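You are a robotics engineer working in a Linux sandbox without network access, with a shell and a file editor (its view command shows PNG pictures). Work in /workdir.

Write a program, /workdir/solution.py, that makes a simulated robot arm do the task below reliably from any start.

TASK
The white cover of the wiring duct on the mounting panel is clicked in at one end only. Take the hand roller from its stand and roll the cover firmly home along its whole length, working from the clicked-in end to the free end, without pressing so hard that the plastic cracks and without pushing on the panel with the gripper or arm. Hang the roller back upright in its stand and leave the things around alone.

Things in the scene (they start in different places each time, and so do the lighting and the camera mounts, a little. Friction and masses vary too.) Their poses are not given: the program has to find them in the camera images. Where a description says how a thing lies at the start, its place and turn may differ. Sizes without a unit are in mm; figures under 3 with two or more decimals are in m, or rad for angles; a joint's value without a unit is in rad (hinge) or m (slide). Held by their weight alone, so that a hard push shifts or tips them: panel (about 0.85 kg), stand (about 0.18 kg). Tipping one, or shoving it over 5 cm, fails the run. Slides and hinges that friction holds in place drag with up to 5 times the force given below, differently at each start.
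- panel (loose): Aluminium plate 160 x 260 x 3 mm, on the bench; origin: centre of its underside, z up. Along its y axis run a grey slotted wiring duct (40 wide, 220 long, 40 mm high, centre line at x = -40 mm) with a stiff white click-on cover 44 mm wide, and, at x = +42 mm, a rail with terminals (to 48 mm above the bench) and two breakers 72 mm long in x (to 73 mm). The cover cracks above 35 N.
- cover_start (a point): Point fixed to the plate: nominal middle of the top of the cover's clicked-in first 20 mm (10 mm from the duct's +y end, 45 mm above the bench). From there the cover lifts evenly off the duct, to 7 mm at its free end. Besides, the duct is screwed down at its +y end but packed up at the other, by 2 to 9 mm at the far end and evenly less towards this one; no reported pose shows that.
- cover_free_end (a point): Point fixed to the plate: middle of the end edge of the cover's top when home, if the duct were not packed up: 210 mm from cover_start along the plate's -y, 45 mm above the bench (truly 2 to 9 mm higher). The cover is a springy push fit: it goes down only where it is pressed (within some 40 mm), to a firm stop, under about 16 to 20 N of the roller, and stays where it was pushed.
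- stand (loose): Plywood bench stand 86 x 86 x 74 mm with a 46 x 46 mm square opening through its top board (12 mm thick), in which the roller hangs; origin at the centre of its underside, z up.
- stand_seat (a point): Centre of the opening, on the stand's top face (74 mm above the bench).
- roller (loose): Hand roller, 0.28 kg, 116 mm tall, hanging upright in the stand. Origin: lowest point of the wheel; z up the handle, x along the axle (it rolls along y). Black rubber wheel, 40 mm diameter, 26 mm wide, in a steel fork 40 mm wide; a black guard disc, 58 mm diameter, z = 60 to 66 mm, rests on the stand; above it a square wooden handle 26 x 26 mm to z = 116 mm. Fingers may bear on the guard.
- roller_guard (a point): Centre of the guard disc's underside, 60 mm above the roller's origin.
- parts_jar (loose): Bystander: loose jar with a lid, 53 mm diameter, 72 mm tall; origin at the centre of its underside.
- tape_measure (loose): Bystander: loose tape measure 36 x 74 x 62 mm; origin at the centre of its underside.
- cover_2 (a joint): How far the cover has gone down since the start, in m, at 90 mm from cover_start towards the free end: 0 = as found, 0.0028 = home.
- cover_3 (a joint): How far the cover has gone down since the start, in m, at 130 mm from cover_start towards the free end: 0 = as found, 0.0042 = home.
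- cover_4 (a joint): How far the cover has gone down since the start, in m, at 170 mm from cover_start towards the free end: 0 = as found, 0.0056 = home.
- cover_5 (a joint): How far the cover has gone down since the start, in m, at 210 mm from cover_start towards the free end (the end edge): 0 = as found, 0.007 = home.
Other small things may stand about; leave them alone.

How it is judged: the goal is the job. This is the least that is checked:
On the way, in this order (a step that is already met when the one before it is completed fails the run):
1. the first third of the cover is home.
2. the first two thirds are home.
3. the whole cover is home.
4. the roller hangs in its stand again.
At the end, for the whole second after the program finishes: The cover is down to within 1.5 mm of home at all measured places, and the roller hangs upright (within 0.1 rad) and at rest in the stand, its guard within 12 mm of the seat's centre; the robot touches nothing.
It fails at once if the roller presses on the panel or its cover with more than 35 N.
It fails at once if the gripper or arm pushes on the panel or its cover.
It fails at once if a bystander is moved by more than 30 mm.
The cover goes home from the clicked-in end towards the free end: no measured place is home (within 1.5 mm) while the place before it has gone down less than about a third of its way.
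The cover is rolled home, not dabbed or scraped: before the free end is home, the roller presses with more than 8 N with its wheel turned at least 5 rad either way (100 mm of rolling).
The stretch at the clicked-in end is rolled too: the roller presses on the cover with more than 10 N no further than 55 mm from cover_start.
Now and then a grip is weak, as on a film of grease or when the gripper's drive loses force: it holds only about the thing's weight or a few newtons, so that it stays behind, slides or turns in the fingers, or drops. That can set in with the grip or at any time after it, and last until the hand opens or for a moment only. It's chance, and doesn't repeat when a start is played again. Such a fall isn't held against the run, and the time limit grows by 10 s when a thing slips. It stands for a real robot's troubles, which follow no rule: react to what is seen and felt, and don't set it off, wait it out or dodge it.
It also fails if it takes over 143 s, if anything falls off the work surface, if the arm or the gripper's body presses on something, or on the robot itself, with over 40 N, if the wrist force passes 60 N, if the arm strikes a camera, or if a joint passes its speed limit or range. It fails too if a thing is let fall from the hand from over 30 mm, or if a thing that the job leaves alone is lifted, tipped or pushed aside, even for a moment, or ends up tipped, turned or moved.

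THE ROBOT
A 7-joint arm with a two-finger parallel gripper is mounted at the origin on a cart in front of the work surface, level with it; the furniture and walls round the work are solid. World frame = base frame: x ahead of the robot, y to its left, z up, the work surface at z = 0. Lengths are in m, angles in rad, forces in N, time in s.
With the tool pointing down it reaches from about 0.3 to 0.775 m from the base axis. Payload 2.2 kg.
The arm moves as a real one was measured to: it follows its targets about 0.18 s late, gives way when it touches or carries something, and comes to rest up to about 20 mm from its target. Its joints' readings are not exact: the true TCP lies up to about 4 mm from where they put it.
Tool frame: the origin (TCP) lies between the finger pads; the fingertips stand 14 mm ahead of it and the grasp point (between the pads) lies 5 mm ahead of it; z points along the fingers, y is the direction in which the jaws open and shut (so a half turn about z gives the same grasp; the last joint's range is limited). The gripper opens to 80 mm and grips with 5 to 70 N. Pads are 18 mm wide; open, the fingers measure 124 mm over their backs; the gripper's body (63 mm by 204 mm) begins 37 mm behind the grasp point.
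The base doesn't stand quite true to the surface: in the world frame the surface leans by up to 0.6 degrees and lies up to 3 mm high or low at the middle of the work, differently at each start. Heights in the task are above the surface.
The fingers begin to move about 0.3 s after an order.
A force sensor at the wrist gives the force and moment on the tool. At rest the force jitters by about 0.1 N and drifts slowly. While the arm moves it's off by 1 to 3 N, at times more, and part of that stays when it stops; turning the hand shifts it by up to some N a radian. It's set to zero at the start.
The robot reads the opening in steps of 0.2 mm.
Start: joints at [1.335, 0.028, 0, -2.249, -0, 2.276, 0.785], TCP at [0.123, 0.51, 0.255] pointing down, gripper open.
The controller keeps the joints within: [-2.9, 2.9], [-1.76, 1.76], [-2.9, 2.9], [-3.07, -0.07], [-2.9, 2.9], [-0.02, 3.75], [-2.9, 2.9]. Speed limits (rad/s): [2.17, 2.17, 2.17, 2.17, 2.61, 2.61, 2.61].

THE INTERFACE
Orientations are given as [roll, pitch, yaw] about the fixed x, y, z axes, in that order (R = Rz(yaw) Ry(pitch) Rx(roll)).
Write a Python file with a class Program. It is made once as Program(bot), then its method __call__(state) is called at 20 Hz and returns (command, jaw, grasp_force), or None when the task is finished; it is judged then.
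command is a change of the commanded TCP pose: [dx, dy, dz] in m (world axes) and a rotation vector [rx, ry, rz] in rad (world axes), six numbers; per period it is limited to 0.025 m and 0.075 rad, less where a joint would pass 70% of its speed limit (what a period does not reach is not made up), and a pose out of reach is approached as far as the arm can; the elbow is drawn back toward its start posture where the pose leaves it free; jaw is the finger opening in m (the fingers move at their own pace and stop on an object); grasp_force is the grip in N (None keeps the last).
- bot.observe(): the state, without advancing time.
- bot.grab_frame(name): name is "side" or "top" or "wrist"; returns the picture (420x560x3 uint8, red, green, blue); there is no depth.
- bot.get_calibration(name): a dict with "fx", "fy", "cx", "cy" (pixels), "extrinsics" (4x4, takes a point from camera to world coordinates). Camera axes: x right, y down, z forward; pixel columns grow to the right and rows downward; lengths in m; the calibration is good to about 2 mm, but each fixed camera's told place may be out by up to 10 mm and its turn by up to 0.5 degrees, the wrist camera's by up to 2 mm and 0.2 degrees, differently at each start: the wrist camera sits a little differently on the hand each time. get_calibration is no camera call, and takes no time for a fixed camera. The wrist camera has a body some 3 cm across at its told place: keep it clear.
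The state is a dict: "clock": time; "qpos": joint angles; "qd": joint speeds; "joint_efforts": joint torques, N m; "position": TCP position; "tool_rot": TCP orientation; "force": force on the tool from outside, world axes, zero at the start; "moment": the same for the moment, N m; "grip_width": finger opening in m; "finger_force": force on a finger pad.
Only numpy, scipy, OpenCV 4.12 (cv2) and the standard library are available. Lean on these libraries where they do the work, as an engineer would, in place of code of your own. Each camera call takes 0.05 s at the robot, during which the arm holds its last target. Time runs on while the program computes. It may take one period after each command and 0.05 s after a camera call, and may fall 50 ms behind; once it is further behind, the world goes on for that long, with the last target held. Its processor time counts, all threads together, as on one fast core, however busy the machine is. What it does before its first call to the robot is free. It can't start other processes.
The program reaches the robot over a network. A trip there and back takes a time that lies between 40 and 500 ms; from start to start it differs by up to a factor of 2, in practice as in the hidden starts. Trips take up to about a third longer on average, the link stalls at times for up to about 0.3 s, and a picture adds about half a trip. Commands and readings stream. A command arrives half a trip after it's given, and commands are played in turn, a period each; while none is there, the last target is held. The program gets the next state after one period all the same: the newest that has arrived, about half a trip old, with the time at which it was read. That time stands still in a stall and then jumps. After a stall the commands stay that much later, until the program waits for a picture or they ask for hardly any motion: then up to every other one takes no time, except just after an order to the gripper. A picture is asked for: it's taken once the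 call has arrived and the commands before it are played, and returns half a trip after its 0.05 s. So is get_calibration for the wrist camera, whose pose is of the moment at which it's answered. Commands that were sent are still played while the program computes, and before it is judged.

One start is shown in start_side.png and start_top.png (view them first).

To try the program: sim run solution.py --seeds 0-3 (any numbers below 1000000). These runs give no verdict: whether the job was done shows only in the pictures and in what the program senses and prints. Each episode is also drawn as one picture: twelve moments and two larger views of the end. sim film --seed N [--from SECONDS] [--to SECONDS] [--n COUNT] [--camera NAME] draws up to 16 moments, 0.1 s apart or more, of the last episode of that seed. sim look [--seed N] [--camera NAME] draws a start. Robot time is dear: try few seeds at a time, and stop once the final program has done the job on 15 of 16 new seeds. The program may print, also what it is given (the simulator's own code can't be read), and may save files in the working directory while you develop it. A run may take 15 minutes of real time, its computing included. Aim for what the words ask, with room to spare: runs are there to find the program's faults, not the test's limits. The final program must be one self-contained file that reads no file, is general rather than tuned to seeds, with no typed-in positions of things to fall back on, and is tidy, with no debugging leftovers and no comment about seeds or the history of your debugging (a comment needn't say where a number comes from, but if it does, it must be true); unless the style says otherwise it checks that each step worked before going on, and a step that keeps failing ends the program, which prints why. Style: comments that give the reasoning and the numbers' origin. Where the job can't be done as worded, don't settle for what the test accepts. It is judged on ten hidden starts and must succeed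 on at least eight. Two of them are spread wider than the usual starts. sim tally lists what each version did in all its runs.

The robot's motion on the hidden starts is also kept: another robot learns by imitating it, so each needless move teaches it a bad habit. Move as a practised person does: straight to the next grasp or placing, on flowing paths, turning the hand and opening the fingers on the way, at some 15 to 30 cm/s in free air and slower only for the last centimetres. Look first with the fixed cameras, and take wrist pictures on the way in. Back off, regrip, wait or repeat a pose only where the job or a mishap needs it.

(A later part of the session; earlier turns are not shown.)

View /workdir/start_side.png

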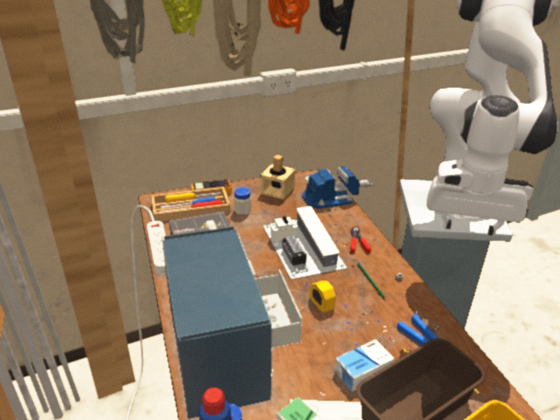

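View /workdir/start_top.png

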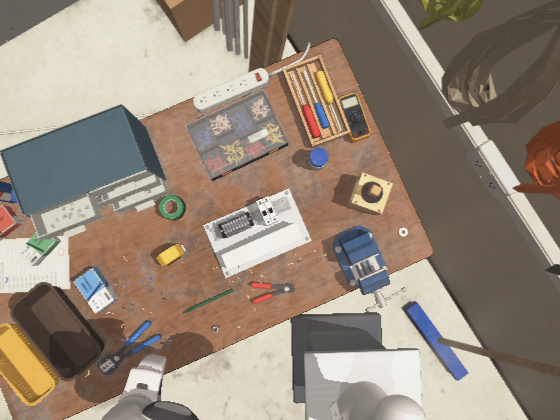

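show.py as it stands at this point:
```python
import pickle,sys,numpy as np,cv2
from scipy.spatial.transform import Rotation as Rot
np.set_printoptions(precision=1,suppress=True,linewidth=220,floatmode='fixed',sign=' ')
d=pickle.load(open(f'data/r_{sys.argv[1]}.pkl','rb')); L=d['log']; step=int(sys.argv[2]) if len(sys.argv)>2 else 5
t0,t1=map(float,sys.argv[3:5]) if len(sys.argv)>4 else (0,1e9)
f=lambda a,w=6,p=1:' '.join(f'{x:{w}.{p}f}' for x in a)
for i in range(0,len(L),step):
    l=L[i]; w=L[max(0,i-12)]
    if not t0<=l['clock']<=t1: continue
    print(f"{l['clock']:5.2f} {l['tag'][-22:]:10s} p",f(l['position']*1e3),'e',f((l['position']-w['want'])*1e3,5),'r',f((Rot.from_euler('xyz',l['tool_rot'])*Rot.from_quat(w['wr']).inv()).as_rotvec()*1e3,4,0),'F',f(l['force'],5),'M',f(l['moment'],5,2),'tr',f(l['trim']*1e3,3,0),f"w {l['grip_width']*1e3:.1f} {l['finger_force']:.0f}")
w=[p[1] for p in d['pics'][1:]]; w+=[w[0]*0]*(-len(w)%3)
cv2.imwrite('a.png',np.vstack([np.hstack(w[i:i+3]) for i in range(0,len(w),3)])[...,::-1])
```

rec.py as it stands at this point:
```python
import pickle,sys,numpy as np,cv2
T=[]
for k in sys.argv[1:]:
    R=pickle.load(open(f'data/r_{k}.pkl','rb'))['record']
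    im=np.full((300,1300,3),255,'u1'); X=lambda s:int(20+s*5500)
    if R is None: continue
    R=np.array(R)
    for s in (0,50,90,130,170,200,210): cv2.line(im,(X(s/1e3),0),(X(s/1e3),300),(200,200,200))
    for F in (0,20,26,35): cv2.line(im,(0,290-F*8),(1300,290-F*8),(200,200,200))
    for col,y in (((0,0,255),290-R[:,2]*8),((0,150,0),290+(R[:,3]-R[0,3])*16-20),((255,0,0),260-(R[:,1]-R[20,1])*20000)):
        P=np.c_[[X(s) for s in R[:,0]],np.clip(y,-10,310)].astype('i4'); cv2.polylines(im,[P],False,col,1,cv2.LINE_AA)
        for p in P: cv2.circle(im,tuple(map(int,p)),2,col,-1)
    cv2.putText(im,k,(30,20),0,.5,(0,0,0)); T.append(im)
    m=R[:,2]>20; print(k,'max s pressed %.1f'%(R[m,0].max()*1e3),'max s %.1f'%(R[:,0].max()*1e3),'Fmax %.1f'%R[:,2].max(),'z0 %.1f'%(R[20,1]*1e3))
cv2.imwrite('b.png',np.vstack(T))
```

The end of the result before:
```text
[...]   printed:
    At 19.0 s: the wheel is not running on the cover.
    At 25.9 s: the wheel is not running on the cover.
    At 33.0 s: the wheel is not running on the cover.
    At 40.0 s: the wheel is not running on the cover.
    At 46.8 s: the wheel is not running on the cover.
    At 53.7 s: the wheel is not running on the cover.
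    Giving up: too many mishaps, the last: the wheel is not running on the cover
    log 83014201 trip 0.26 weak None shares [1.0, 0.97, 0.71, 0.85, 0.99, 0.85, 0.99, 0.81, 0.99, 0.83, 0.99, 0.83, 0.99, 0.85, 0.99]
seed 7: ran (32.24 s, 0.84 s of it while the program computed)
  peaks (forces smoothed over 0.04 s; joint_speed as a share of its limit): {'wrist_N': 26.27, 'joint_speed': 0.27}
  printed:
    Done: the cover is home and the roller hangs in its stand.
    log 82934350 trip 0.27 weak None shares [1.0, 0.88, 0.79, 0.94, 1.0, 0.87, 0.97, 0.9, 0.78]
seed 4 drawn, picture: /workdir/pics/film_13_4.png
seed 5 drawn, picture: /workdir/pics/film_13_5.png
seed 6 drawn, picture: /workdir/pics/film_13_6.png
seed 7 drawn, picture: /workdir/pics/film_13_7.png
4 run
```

```bash
cd /workdir; python3 show.py 91717980 2 11.8 19; python3 -c "
import pickle
d=pickle.load(open('data/r_91717980.pkl','rb'));print(*d['notes'][:6],sep='\n')
for l in d['log']:
  if 16<l['clock']<18.5: print(round(l['clock'],2),l['want'].round(4),l['cmd'].round(4),l['push'].round(1))
" | awk 'NR<7||NR%3==0'; python3 rec.py 82934350; cp data/r_91717980.pkl data/slip_b.pkl
```

View /workdir/b.png

```text
11.94 roll_cover/move p  592.7   -4.7  203.1 e   7.9  -8.8  -0.6 r    0   -5   36 F   0.2   1.4  -2.0 M -0.02 -0.03 -0.01 tr   5  -2   4  -7   3  -0 w 25.7 60
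12.04 roll_cover/move p  589.9    6.4  203.2 e  11.5 -11.5  -0.5 r   -2   -3   49 F   0.4   1.1  -3.1 M -0.03 -0.03 -0.01 tr   5  -2   4  -7   3   0 w 25.7 60
12.13 roll_cover/move p  585.1   19.8  202.7 e  14.4 -14.5  -1.0 r   -4    1   66 F   0.4   2.2  -3.4 M  0.01 -0.01 -0.04 tr   5  -2   4  -7   3   0 w 25.9 36
12.24 roll_cover/move p  577.7   39.1  202.2 e  15.6 -14.0  -1.5 r   -6    3   71 F   0.7   3.5  -3.7 M  0.03 -0.03 -0.01 tr   5  -2   4  -7   3   0 w 25.7 60
12.33 roll_cover/move p  570.2   57.0  201.9 e  17.4 -16.3  -1.8 r   -8    4   91 F   0.2   3.5  -2.4 M  0.10 -0.00 -0.02 tr   5  -2   4  -7   3   0 w 25.7 60
12.40 roll_cover/move p  564.4   70.0  202.0 e  21.3 -24.1  -1.8 r   -9    4  131 F   0.8   2.2  -3.4 M  0.11 -0.02 -0.03 tr   5  -2   4  -7   3   0 w 25.7 60
12.48 roll_cover/move p  556.8   86.5  202.2 e  23.3 -28.2  -1.5 r  -11    5  150 F  -0.1   3.1  -3.5 M  0.11 -0.03 -0.02 tr   5  -2   4  -7   3   0 w 25.7 60
12.57 roll_cover/move p  547.9  105.3  202.5 e  23.4 -29.0  -1.2 r  -12    5  156 F   0.4   3.7  -3.6 M  0.13 -0.01 -0.03 tr   5  -2   4  -7   3   0 w 25.7 60
12.72 roll_cover/move p  532.7  135.8  202.8 e  16.4 -16.2  -0.9 r  -14    6  106 F   0.4   4.9  -3.5 M  0.18 -0.02 -0.04 tr   5  -2   4  -6   3   0 w 25.7 60
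12.82 /look_with_roller/look p  523.3  154.2  203.0 e  13.9 -12.9  -0.7 r  -14    6   95 F   0.9   4.8  -3.3 M  0.22 -0.01 -0.04 tr   5  -2   4  -6   3  -0 w 25.7 60
12.93 /look_with_roller/look p  514.4  171.0  203.1 e  10.7  -8.3  -0.6 r  -15    6   76 F   0.3   4.1  -2.9 M  0.23  0.00 -0.05 tr   5  -2   4  -6   3  -1 w 25.7 60
13.04 /look_with_roller/look p  507.4  183.8  203.1 e   7.9  -4.4  -0.6 r  -15    5   56 F   1.1   4.7  -3.1 M  0.24 -0.01 -0.05 tr   5  -3   4  -5   3  -1 w 25.7 60
13.93 roll_cover/move p  497.9  198.7  202.8 e   1.0   4.9  -0.9 r  -13    0  -10 F   1.6   4.6  -3.1 M  0.17 -0.06 -0.05 tr   4  -3   4  -4   3  -2 w 25.7 60
14.06 roll_cover/move p  497.9  198.7  202.8 e   2.3   2.0  -0.9 r  -13    0    2 F   1.5   4.6  -3.2 M  0.18 -0.06 -0.04 tr   4  -3   4  -3   3  -2 w 25.7 60
14.13 roll_cover/move p  497.9  198.7  202.8 e   2.7   1.1  -0.9 r  -13    0    6 F   1.5   4.6  -3.1 M  0.18 -0.05 -0.05 tr   4  -3   4  -2   3  -3 w 25.7 60
14.21 roll_cover/move p  497.9  198.7  202.8 e   2.7   1.1  -0.9 r  -13    0    6 F   1.5   4.6  -3.1 M  0.17 -0.06 -0.04 tr   4  -3   4  -1   3  -3 w 25.7 60
14.28 roll_cover/move p  497.9  198.7  202.8 e   2.7   1.1  -0.9 r  -13    0    6 F   1.6   4.6  -3.2 M  0.18 -0.06 -0.05 tr   3  -3   5   0   3  -4 w 25.7 60
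14.45 roll_cover/move p  497.9  198.7  202.8 e   2.7   1.1  -0.9 r  -13    0    6 F   1.5   4.6  -3.2 M  0.18 -0.06 -0.05 tr   3  -3   5   1   2  -5 w 25.7 60
14.53 roll_cover/move p  497.9  198.7  202.8 e   2.6   0.6  -0.8 r  -13    0    6 F   1.6   4.6  -3.0 M  0.17 -0.05 -0.04 tr   3  -3   5   3   2  -5 w 25.7 60
14.63 roll_cover/move p  498.2  198.8  202.9 e   2.3  -2.4   0.1 r  -12   -0    4 F   1.5   4.6  -2.9 M  0.16 -0.05 -0.06 tr   3  -3   5   4   2  -5 w 25.7 60
14.75 roll_cover/move p  498.6  200.4  202.9 e   1.5  -8.1   1.9 r  -10   -1    1 F   1.4   3.2  -3.2 M  0.04 -0.03 -0.04 tr   2  -3   5   4   3  -6 w 25.7 60
14.85 roll_cover/move p  499.6  206.7  202.0 e   0.6 -13.2   3.8 r   -7   -1   -2 F   1.4   2.8  -3.0 M  0.03 -0.02 -0.05 tr   2  -3   5   5   3  -5 w 25.7 60
14.92 roll_cover/move p  500.6  214.2  200.6 e  -1.1 -20.8   6.2 r   -5    0   -2 F   2.1   3.3  -3.3 M  0.05 -0.02 -0.05 tr   2  -3   5   6   3  -5 w 25.7 60
15.04 roll_cover/move p  502.7  233.7  196.4 e  -2.0 -18.9   6.5 r   -4   -1   -2 F   1.2   3.3  -3.0 M  0.10 -0.01 -0.04 tr   2  -3   5   6   3  -5 w 25.7 60
15.15 roll_cover/move p  504.8  254.0  191.3 e  -3.1 -17.1   6.6 r   -4   -1   -2 F   1.5   4.6  -4.1 M  0.17 -0.00 -0.05 tr   2  -3   4   6   4  -5 w 25.7 60
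15.25 roll_cover/move p  507.1  273.0  185.4 e  -3.9 -15.8   6.7 r   -3   -0   -2 F   1.8   4.0  -2.6 M  0.21 -0.01 -0.05 tr   2  -3   4   6   4  -5 w 25.7 60
15.34 roll_cover/move p  509.3  288.9  179.4 e  -4.3 -15.0   7.1 r   -3    0   -1 F   2.2   4.5  -3.2 M  0.24  0.01 -0.05 tr   2  -3   4   6   4  -4 w 25.7 60
15.42 roll_cover/move p  511.1  300.1  174.1 e  -4.5 -15.2   8.2 r   -3    1   -1 F   1.8   4.8  -2.4 M  0.26 -0.01 -0.05 tr   2  -3   4   6   4  -4 w 25.7 60
15.53 roll_cover/move p  513.6  313.5  165.6 e  -3.2  -9.0   5.7 r   -2    2   -1 F   1.6   4.6  -3.5 M  0.28 -0.01 -0.04 tr   2  -3   4   7   4  -4 w 25.7 60
15.63 roll_cover/roll/bear p  515.3  320.5  158.6 e  -2.0  -5.2   4.1 r   -2    2   -1 F   1.3   4.8  -3.1 M  0.27 -0.02 -0.04 tr   2  -3   4   7   4  -4 w 25.7 60
15.75 roll_cover/roll/bear p  516.2  323.7  151.3 e  -1.3  -2.5   1.5 r   -0    2   -2 F   1.1   4.8  -3.4 M  0.27 -0.04 -0.03 tr   2  -3   4   7   4  -4 w 25.7 60
15.84 roll_cover/roll/bear p  516.3  323.9  146.5 e  -1.2  -2.3   1.0 r    0    2   -2 F   0.8   4.5  -3.4 M  0.18  0.02 -0.04 tr   2  -3   4   7   4  -4 w 25.7 60
15.95 roll_cover/roll/bear p  516.6  323.8  142.4 e  -0.8  -2.3   0.4 r    1    2   -2 F   1.5   4.3  -3.8 M  0.19 -0.00 -0.04 tr   2  -3   4   7   4  -4 w 25.7 60
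15.98 roll_cover/roll/bear p  516.7  323.8  141.3 e  -0.7  -2.3   2.0 r    1    2   -2 F   1.1   4.3  -3.7 M  0.19  0.01 -0.05 tr   2  -3   4   7   4  -4 w 25.7 60
16.13 roll_cover/roll/bear p  516.9  324.0  137.9 e  -0.5  -2.2   0.2 r    2    2   -2 F   0.7   4.2  -1.6 M  0.13  0.12 -0.05 tr   2  -3   4   7   4  -4 w 25.7 60
16.26 roll_cover/roll/bear p  517.1  324.1  137.8 e  -0.3  -2.0   0.8 r    3    0   -2 F   0.1   4.6  -0.6 M  0.24  0.27 -0.04 tr   2  -3   4   7   4  -4 w 25.7 60
16.35 roll_cover/roll/bear p  517.1  324.1  137.8 e  -0.3  -2.0   0.9 r    3    0   -2 F  -0.2   4.4  -0.6 M  0.21  0.28 -0.05 tr   2  -3   4   7   4  -4 w 25.7 60
16.45 roll_cover/roll/bear p  517.0  324.1  137.7 e  -0.5  -2.1   0.8 r    3    1   -2 F  -0.1   4.5   1.5 M  0.19  0.27 -0.05 tr   2  -3   4   7   4  -4 w 25.7 60
16.52 roll_cover/roll/bear p  516.9  324.0  137.5 e  -0.6  -2.2   0.6 r    3    1   -2 F  -0.0   4.3   4.1 M  0.15  0.23 -0.05 tr   2  -3   4   7   4  -4 w 25.7 60
16.63 roll_cover/roll p  516.7  323.9  137.2 e  -0.8  -2.3   0.3 r    2    2   -2 F   0.1   4.3   8.6 M  0.10  0.20 -0.05 tr   2  -3   4   7   4  -4 w 25.7 60
16.72 roll_cover/roll p  516.6  323.8  137.0 e  -0.9  -2.4   0.1 r    2    2   -2 F  -0.1   4.3  12.3 M  0.08  0.20 -0.04 tr   2  -3   4   7   4  -4 w 25.7 60
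16.82 roll_cover/roll p  516.4  323.7  136.8 e  -1.0  -2.4  -0.1 r    2    2   -2 F  -0.2   4.1  16.7 M  0.05  0.19 -0.04 tr   2  -3   4   7   4  -4 w 25.7 60
16.92 roll_cover/roll p  516.4  323.7  136.6 e  -1.1  -2.4  -0.2 r    2    3   -2 F  -0.2   3.9  19.4 M -0.02  0.20 -0.05 tr   2  -3   4   7   4  -4 w 25.7 60
17.02 roll_cover/roll p  516.3  323.7  136.5 e  -1.1  -2.5  -0.3 r    2    3   -2 F  -0.4   3.8  21.2 M -0.03  0.23 -0.05 tr   2  -3   4   7   4  -4 w 25.7 60
17.14 roll_cover/roll p  516.3  323.7  136.5 e  -1.1  -2.4  -0.4 r    1    2   -2 F  -0.6   3.8  21.8 M -0.04  0.23 -0.05 tr   2  -3   4   7   4  -4 w 25.7 60
17.25 roll_cover/roll p  516.3  323.7  136.5 e  -1.0  -2.0  -0.4 r    1    2   -2 F  -0.5   3.9  22.3 M  0.02  0.25 -0.05 tr   2  -3   4   7   4  -4 w 25.7 60
17.35 roll_cover/roll p  516.3  323.6  136.4 e  -0.5  -1.0  -0.5 r    0    2   -2 F  -1.0   4.6  24.1 M  0.15  0.37 -0.04 tr   2  -3   4   7   4  -4 w 25.7 60
17.45 roll_cover/roll p  515.9  322.5  136.4 e  -0.2  -0.3  -0.6 r   -1    3   -3 F  -0.2   5.8  23.1 M  0.47  0.21 -0.02 tr   2  -3   4   7   4  -4 w 25.7 60
17.54 roll_cover/roll p  515.2  320.5  136.4 e   0.1   0.1  -0.7 r   -3    4   -3 F   0.2   7.6  23.2 M  0.84  0.10 -0.01 tr   2  -3   4   7   4  -4 w 25.7 60
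17.64 roll_cover/roll p  514.4  317.7  136.5 e   0.5   0.5  -0.7 r   -3    6   -3 F   0.2   7.2  23.2 M  0.93  0.16  0.00 tr   2  -3   4   7   4  -4 w 25.7 60
17.74 roll_cover/roll p  513.3  314.3  136.6 e   0.9   0.8  -0.6 r   -4    9   -3 F   0.6   7.6  23.4 M  0.95  0.18  0.03 tr   2  -3   4   7   4  -4 w 25.7 60
17.84 roll_cover/roll p  511.9  310.8  136.7 e   1.4   1.6  -0.6 r   -5   10   -3 F  -0.3   7.4  24.0 M  0.97  0.22  0.02 tr   2  -3   4   7   4  -4 w 25.7 60
17.94 roll_cover/roll p  510.4  307.1  136.8 e   1.8   2.9  -0.7 r   -5   10   -2 F   0.1   8.1  23.7 M  1.00  0.20  0.04 tr   2  -3   4   7   4  -4 w 25.7 60
18.05 roll_cover/roll p  508.5  302.6  137.0 e   2.0   3.6  -0.7 r   -5    9   -1 F  -0.0   7.7  24.5 M  1.06  0.19  0.05 tr   2  -3   4   7   4  -4 w 25.7 60
18.15 roll_cover/roll p  506.7  298.4  137.2 e   2.3   4.4  -0.6 r   -4    8   -1 F   0.7   9.1  23.8 M  1.44  0.06  0.05 tr   2  -3   4   7   4  -4 w 25.7 60
18.24 roll_cover/roll p  505.5  295.8  137.3 e   3.2   6.9  -0.6 r   -0    4   -0 F   1.3  10.0  23.1 M  1.77 -0.11  0.08 tr   2  -3   4   7   4  -4 w 25.7 60
18.33 back_off/halt p  504.2  293.1  137.4 e   4.0   9.4  -0.7 r    3    1    1 F   1.4  10.0  23.0 M  1.71 -0.12  0.09 tr   2  -3   4   7   4  -4 w 25.7 60
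18.43 back_off/halt p  502.5  288.6  137.6 e   4.3   9.9  -0.6 r    2    2    1 F  -0.3   8.0  25.1 M  1.01  0.22  0.06 tr   2  -3   4   7   4  -4 w 25.7 60
18.55 back_off/halt p  499.1  279.0  137.8 e   3.0   5.4  -0.5 r   -3    6   -0 F  -1.0   7.9  24.4 M  1.20  0.33  0.05 tr   2  -3   4   7   4  -4 w 25.7 60
18.65 back_off/move p  496.7  272.8  138.0 e   2.7   4.3  -0.5 r   -4    8   -1 F  -0.7   8.3  24.3 M  1.14  0.28  0.05 tr   2  -3   4   7   4  -4 w 25.7 60
18.74 back_off/move p  494.7  267.8  138.2 e   2.8   4.4  -0.4 r   -4    8   -1 F  -0.3   8.6  24.3 M  1.23  0.22  0.06 tr   2  -3   4   7   4  -4 w 25.7 60
18.85 back_off/move p  493.0  263.9  138.5 e   3.1   5.6  -0.3 r   -1    4   -0 F   0.9  10.6  22.8 M  1.82 -0.10  0.07 tr   2  -3   4   7   4  -4 w 25.7 60
18.92 back_off/move p  492.2  262.3  138.6 e   4.1   8.6  -0.3 r    1    1    1 F   0.6  10.2  22.2 M  1.77 -0.08  0.10 tr   2  -3   4   7   4  -4 w 25.7 60
panel [ 0.5095  0.2313  0.0026 -0.386 ] 1.0
stand [ 0.5967 -0.0209  0.0022  0.562 ] 0.95
hanging_guard [ 0.5959 -0.0199  0.0822] 0.73
hold [ 0.0024  0.001   0.0249 -0.0322] 0.83
panel [ 0.5218  0.2204  0.0009 -0.4064] 1.0
hold [ 0.0022  0.001   0.0255 -0.0332] 0.9
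16.18 [0.5175 0.3262 0.1369] [0.5107 0.3193 0.1064] [ -0.  -0. -16.]
16.35 [0.5175 0.3262 0.1369] [0.5085 0.318  0.0981] [ -0.   -0.  -20.3]
16.5 [0.5175 0.3262 0.1369] [0.5077 0.3175 0.0955] [ -0.   -0.  -21.7]
16.63 [0.5173 0.3257 0.1369] [0.5063 0.3158 0.0974] [ -0.1  -0.2 -21.7]
16.77 [0.5165 0.3237 0.1369] [0.5023 0.3084 0.1002] [ -0.8  -1.9 -21.7]
16.92 [0.5151 0.3203 0.137 ] [0.5005 0.2997 0.0994] [ -1.4  -3.5 -21.7]
17.07 [0.5131 0.3155 0.1372] [0.4992 0.2929 0.0992] [ -1.5  -3.7 -21.7]
17.25 [0.5106 0.3091 0.1374] [0.4965 0.2865 0.099 ] [ -1.5  -3.7 -21.9]
17.4 [0.5075 0.3016 0.1376] [0.4934 0.279  0.0992] [ -1.5  -3.7 -22. ]
17.54 [0.5044 0.294  0.1378] [0.4903 0.2714 0.0993] [ -1.5  -3.7 -22.1]
17.69 [0.5013 0.2863 0.138 ] [0.4871 0.2638 0.0996] [ -1.5  -3.7 -22.1]
17.84 [0.4982 0.2787 0.1382] [0.484  0.2562 0.1   ] [ -1.5  -3.7 -22.1]
18.0 [0.4951 0.271  0.1384] [0.4807 0.2486 0.1004] [ -1.5  -3.7 -22.1]
18.15 [0.492  0.2634 0.1386] [0.4774 0.241  0.1009] [ -1.5  -3.7 -22.1]
18.28 [0.4889 0.2558 0.1389] [0.474  0.2332 0.1009] [ -1.5  -3.7 -22.2]
18.43 [0.487  0.2512 0.139 ] [0.4881 0.2445 0.1508] [0.  0.  2.7]
82934350 max s pressed 207.6 max s 224.1 Fmax 28.4 z0 -0.5
```

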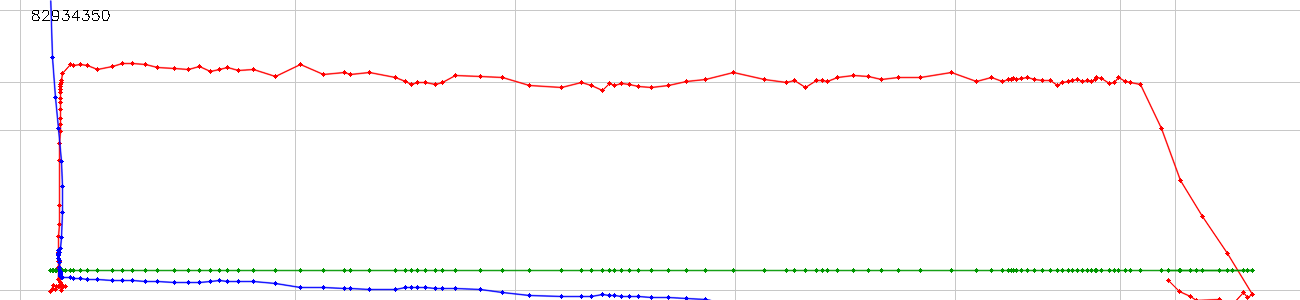

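```bash
cd /workdir; cat > lag.py <<'E'
import pickle,sys,numpy as np,itertools
for k in sys.argv[1:]:
    d=pickle.load(open(f'data/r_{k}.pkl','rb')); L=d['log']; W=np.array([l['want'] for l in L]); P=np.array([l['position'] for l in L]); out=[]
    for tag,g in itertools.groupby(range(len(L)),key=lambda i:L[i]['tag']):
        g=list(g)
        if len(g)>20 and np.ptp(W[g],axis=0).max()>.07:
            g=np.array(g[12:]); out.append((tag[:12],int(np.argmin([np.mean((W[np.maximum(g-n,0)]-P[g])**2) for n in range(25)]))))
    print(k,d.get('trip'),[round(b[2]['clock']-a[2]['clock'],2) for a,b in zip(d['pics'],d['pics'][1:2])],round(d['pics'][0][2]['clock'],2),out[:8])
E
python3 lag.py 91717980 89048489 83014201 82934350 92329260 95612551 92416886; cat > endr.py <<'E'
import pickle,sys,numpy as np
for k in sys.argv[1:]:
    d=pickle.load(open(f'data/r_{k}.pkl','rb')); L=d['log']; R=d['record']
    i=max(i for i,l in enumerate(L) if l['tag']=='roll_cover/roll'); a=L[i]['want']-L[i-40]['want']; a[2]=0; a/=np.linalg.norm(a)
    j=len(R)-19
    o=R[j,0]-L[i+1]['position']@a
    for n in range(-22,20):
        l=L[i+n]; print(n,'%.2f want %.1f cmd %.1f pos %.1f z %.1f Fz %.1f Fa %.1f'%(l['clock'],(l['want']@a+o)*1e3,(l['cmd']@a+o)*1e3,(l['position']@a+o)*1e3,l['position'][2]*1e3,l['force'][2],(l['force']-L[i-90]['force'])@a))
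E
python3 endr.py 82934350
```

```text
91717980 0.2333 [5.57] 0.96 [('find_roller/', 15), ('take_roller/', 14), ('take_roller/', 15), ('roll_cover/m', 14), ('roll_cover/m', 14), ('roll_cover/r', 13), ('roll_cover/m', 15), ('roll_cover/r', 15)]
89048489 0.3583 [5.71] 1.17 [('find_roller/', 16), ('take_roller/', 17), ('take_roller/', 17), ('roll_cover/m', 16), ('roll_cover/m', 17), ('roll_cover/r', 14), ('roll_cover/m', 16), ('roll_cover/m', 15)]
83014201 0.2583 [6.02] 0.95 [('find_roller/', 16), ('take_roller/', 16), ('take_roller/', 18), ('roll_cover/m', 17), ('roll_cover/m', 16), ('roll_cover/m', 15), ('roll_cover/m', 15), ('roll_cover/m', 16)]
82934350 0.2667 [5.33] 0.92 [('find_roller/', 14), ('take_roller/', 14), ('take_roller/', 15), ('roll_cover/m', 17), ('roll_cover/m', 14), ('roll_cover/r', 13), ('hang_roller/', 14), ('hang_roller/', 15)]
92329260 None [4.89] 0.88 [('take_roller/', 14), ('take_roller/', 15), ('roll_cover/m', 15), ('roll_cover/m', 15), ('roll_cover', 13), ('hang_roller/', 14), ('hang_roller/', 15), ('hang_roller/', 17)]
95612551 None [4.62] 0.67 [('take_roller/', 12), ('take_roller/', 11), ('roll_cover/m', 12), ('roll_cover/m', 12), ('roll_cover', 13), ('hang_roller/', 15), ('hang_roller/', 13), ('hang_roller/', 14)]
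92416886 None [4.74] 0.73 [('take_roller/', 13), ('take_roller/', 13), ('roll_cover/m', 14), ('roll_cover/m', 13), ('roll_cover', 12), ('hang_roller/', 14), ('hang_roller/', 13), ('hang_roller/', 14)]
-22 20.44 want 193.1 cmd 208.5 pos 174.7 z 134.4 Fz 23.2 Fa -4.5
-21 20.48 want 193.8 cmd 209.1 pos 177.4 z 134.5 Fz 23.6 Fa -5.2
-20 20.53 want 194.5 cmd 209.7 pos 179.5 z 134.6 Fz 23.2 Fa -6.2
-19 20.58 want 195.2 cmd 210.4 pos 180.5 z 134.6 Fz 23.4 Fa -6.2
-18 20.63 want 195.9 cmd 211.1 pos 181.0 z 134.6 Fz 23.4 Fa -6.4
-17 20.68 want 196.6 cmd 211.8 pos 181.4 z 134.6 Fz 23.6 Fa -6.8
-16 20.73 want 197.3 cmd 212.4 pos 182.0 z 134.6 Fz 23.4 Fa -6.9
-15 20.78 want 198.0 cmd 213.1 pos 182.9 z 134.6 Fz 23.6 Fa -7.0
-14 20.83 want 198.7 cmd 213.8 pos 184.0 z 134.6 Fz 23.7 Fa -7.3
-13 20.88 want 199.4 cmd 214.4 pos 185.3 z 134.6 Fz 23.5 Fa -7.1
-12 20.93 want 200.1 cmd 215.1 pos 186.7 z 134.7 Fz 23.3 Fa -7.0
-11 20.99 want 200.8 cmd 215.7 pos 188.2 z 134.7 Fz 23.3 Fa -6.6
-10 21.04 want 201.5 cmd 216.4 pos 189.5 z 134.7 Fz 22.7 Fa -6.4
-9 21.08 want 202.2 cmd 217.1 pos 190.5 z 134.7 Fz 23.0 Fa -6.3
-8 21.13 want 202.9 cmd 217.7 pos 191.5 z 134.7 Fz 23.1 Fa -6.3
-7 21.18 want 203.6 cmd 218.4 pos 192.2 z 134.7 Fz 23.4 Fa -6.0
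-6 21.23 want 204.3 cmd 219.1 pos 193.1 z 134.8 Fz 23.5 Fa -6.0
-5 21.29 want 205.0 cmd 219.7 pos 194.2 z 134.8 Fz 23.2 Fa -6.1
-4 21.34 want 205.7 cmd 220.4 pos 194.9 z 134.8 Fz 23.3 Fa -6.2
-3 21.39 want 206.4 cmd 221.1 pos 195.7 z 134.8 Fz 23.2 Fa -5.9
-2 21.44 want 207.1 cmd 221.8 pos 196.4 z 134.8 Fz 23.5 Fa -5.8
-1 21.46 want 207.8 cmd 222.5 pos 196.7 z 134.8 Fz 23.7 Fa -5.9
0 21.51 want 208.5 cmd 223.1 pos 197.5 z 134.8 Fz 23.5 Fa -5.8
1 21.59 want 206.9 cmd 211.1 pos 198.9 z 134.8 Fz 23.0 Fa -5.5
2 21.64 want 202.2 cmd 204.9 pos 199.9 z 134.8 Fz 23.0 Fa -5.2
3 21.68 want 200.6 cmd 201.8 pos 200.7 z 134.8 Fz 23.7 Fa -4.7
4 21.73 want 200.6 cmd 202.3 pos 201.9 z 134.9 Fz 23.2 Fa -3.8
5 21.77 want 200.6 cmd 202.7 pos 202.9 z 134.9 Fz 23.1 Fa -3.0
6 21.82 want 200.6 cmd 203.3 pos 204.7 z 134.9 Fz 22.9 Fa -1.4
7 21.88 want 200.6 cmd 203.7 pos 208.5 z 134.6 Fz 17.3 Fa 1.5
8 21.93 want 200.6 cmd 203.6 pos 211.9 z 133.7 Fz 10.9 Fa 2.7
9 21.93 want 200.6 cmd 203.5 pos 211.9 z 133.7 Fz 10.9 Fa 2.7
10 21.97 want 200.6 cmd 203.4 pos 215.8 z 131.7 Fz 6.3 Fa 3.3
11 22.02 want 200.6 cmd 203.4 pos 220.3 z 127.4 Fz 1.7 Fa 2.2
12 22.14 want 200.6 cmd 203.3 pos 224.7 z 109.8 Fz -3.4 Fa -0.1
13 22.19 want 200.6 cmd 203.3 pos 223.7 z 103.5 Fz -3.8 Fa 3.4
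14 22.22 want 200.6 cmd 203.3 pos 223.0 z 101.2 Fz -3.2 Fa 2.1
15 22.27 want 200.6 cmd 203.3 pos 221.1 z 98.5 Fz -4.7 Fa 4.1
16 22.32 want 200.6 cmd 203.3 pos 218.7 z 99.0 Fz -4.1 Fa 3.2
17 22.39 want 200.6 cmd 203.4 pos 214.5 z 105.3 Fz -4.1 Fa 1.9
18 22.41 want 200.6 cmd 203.4 pos 213.6 z 107.6 Fz -3.6 Fa 1.9
19 22.45 want 200.6 cmd 203.4 pos 211.6 z 113.7 Fz -3.1 Fa 1.4
```

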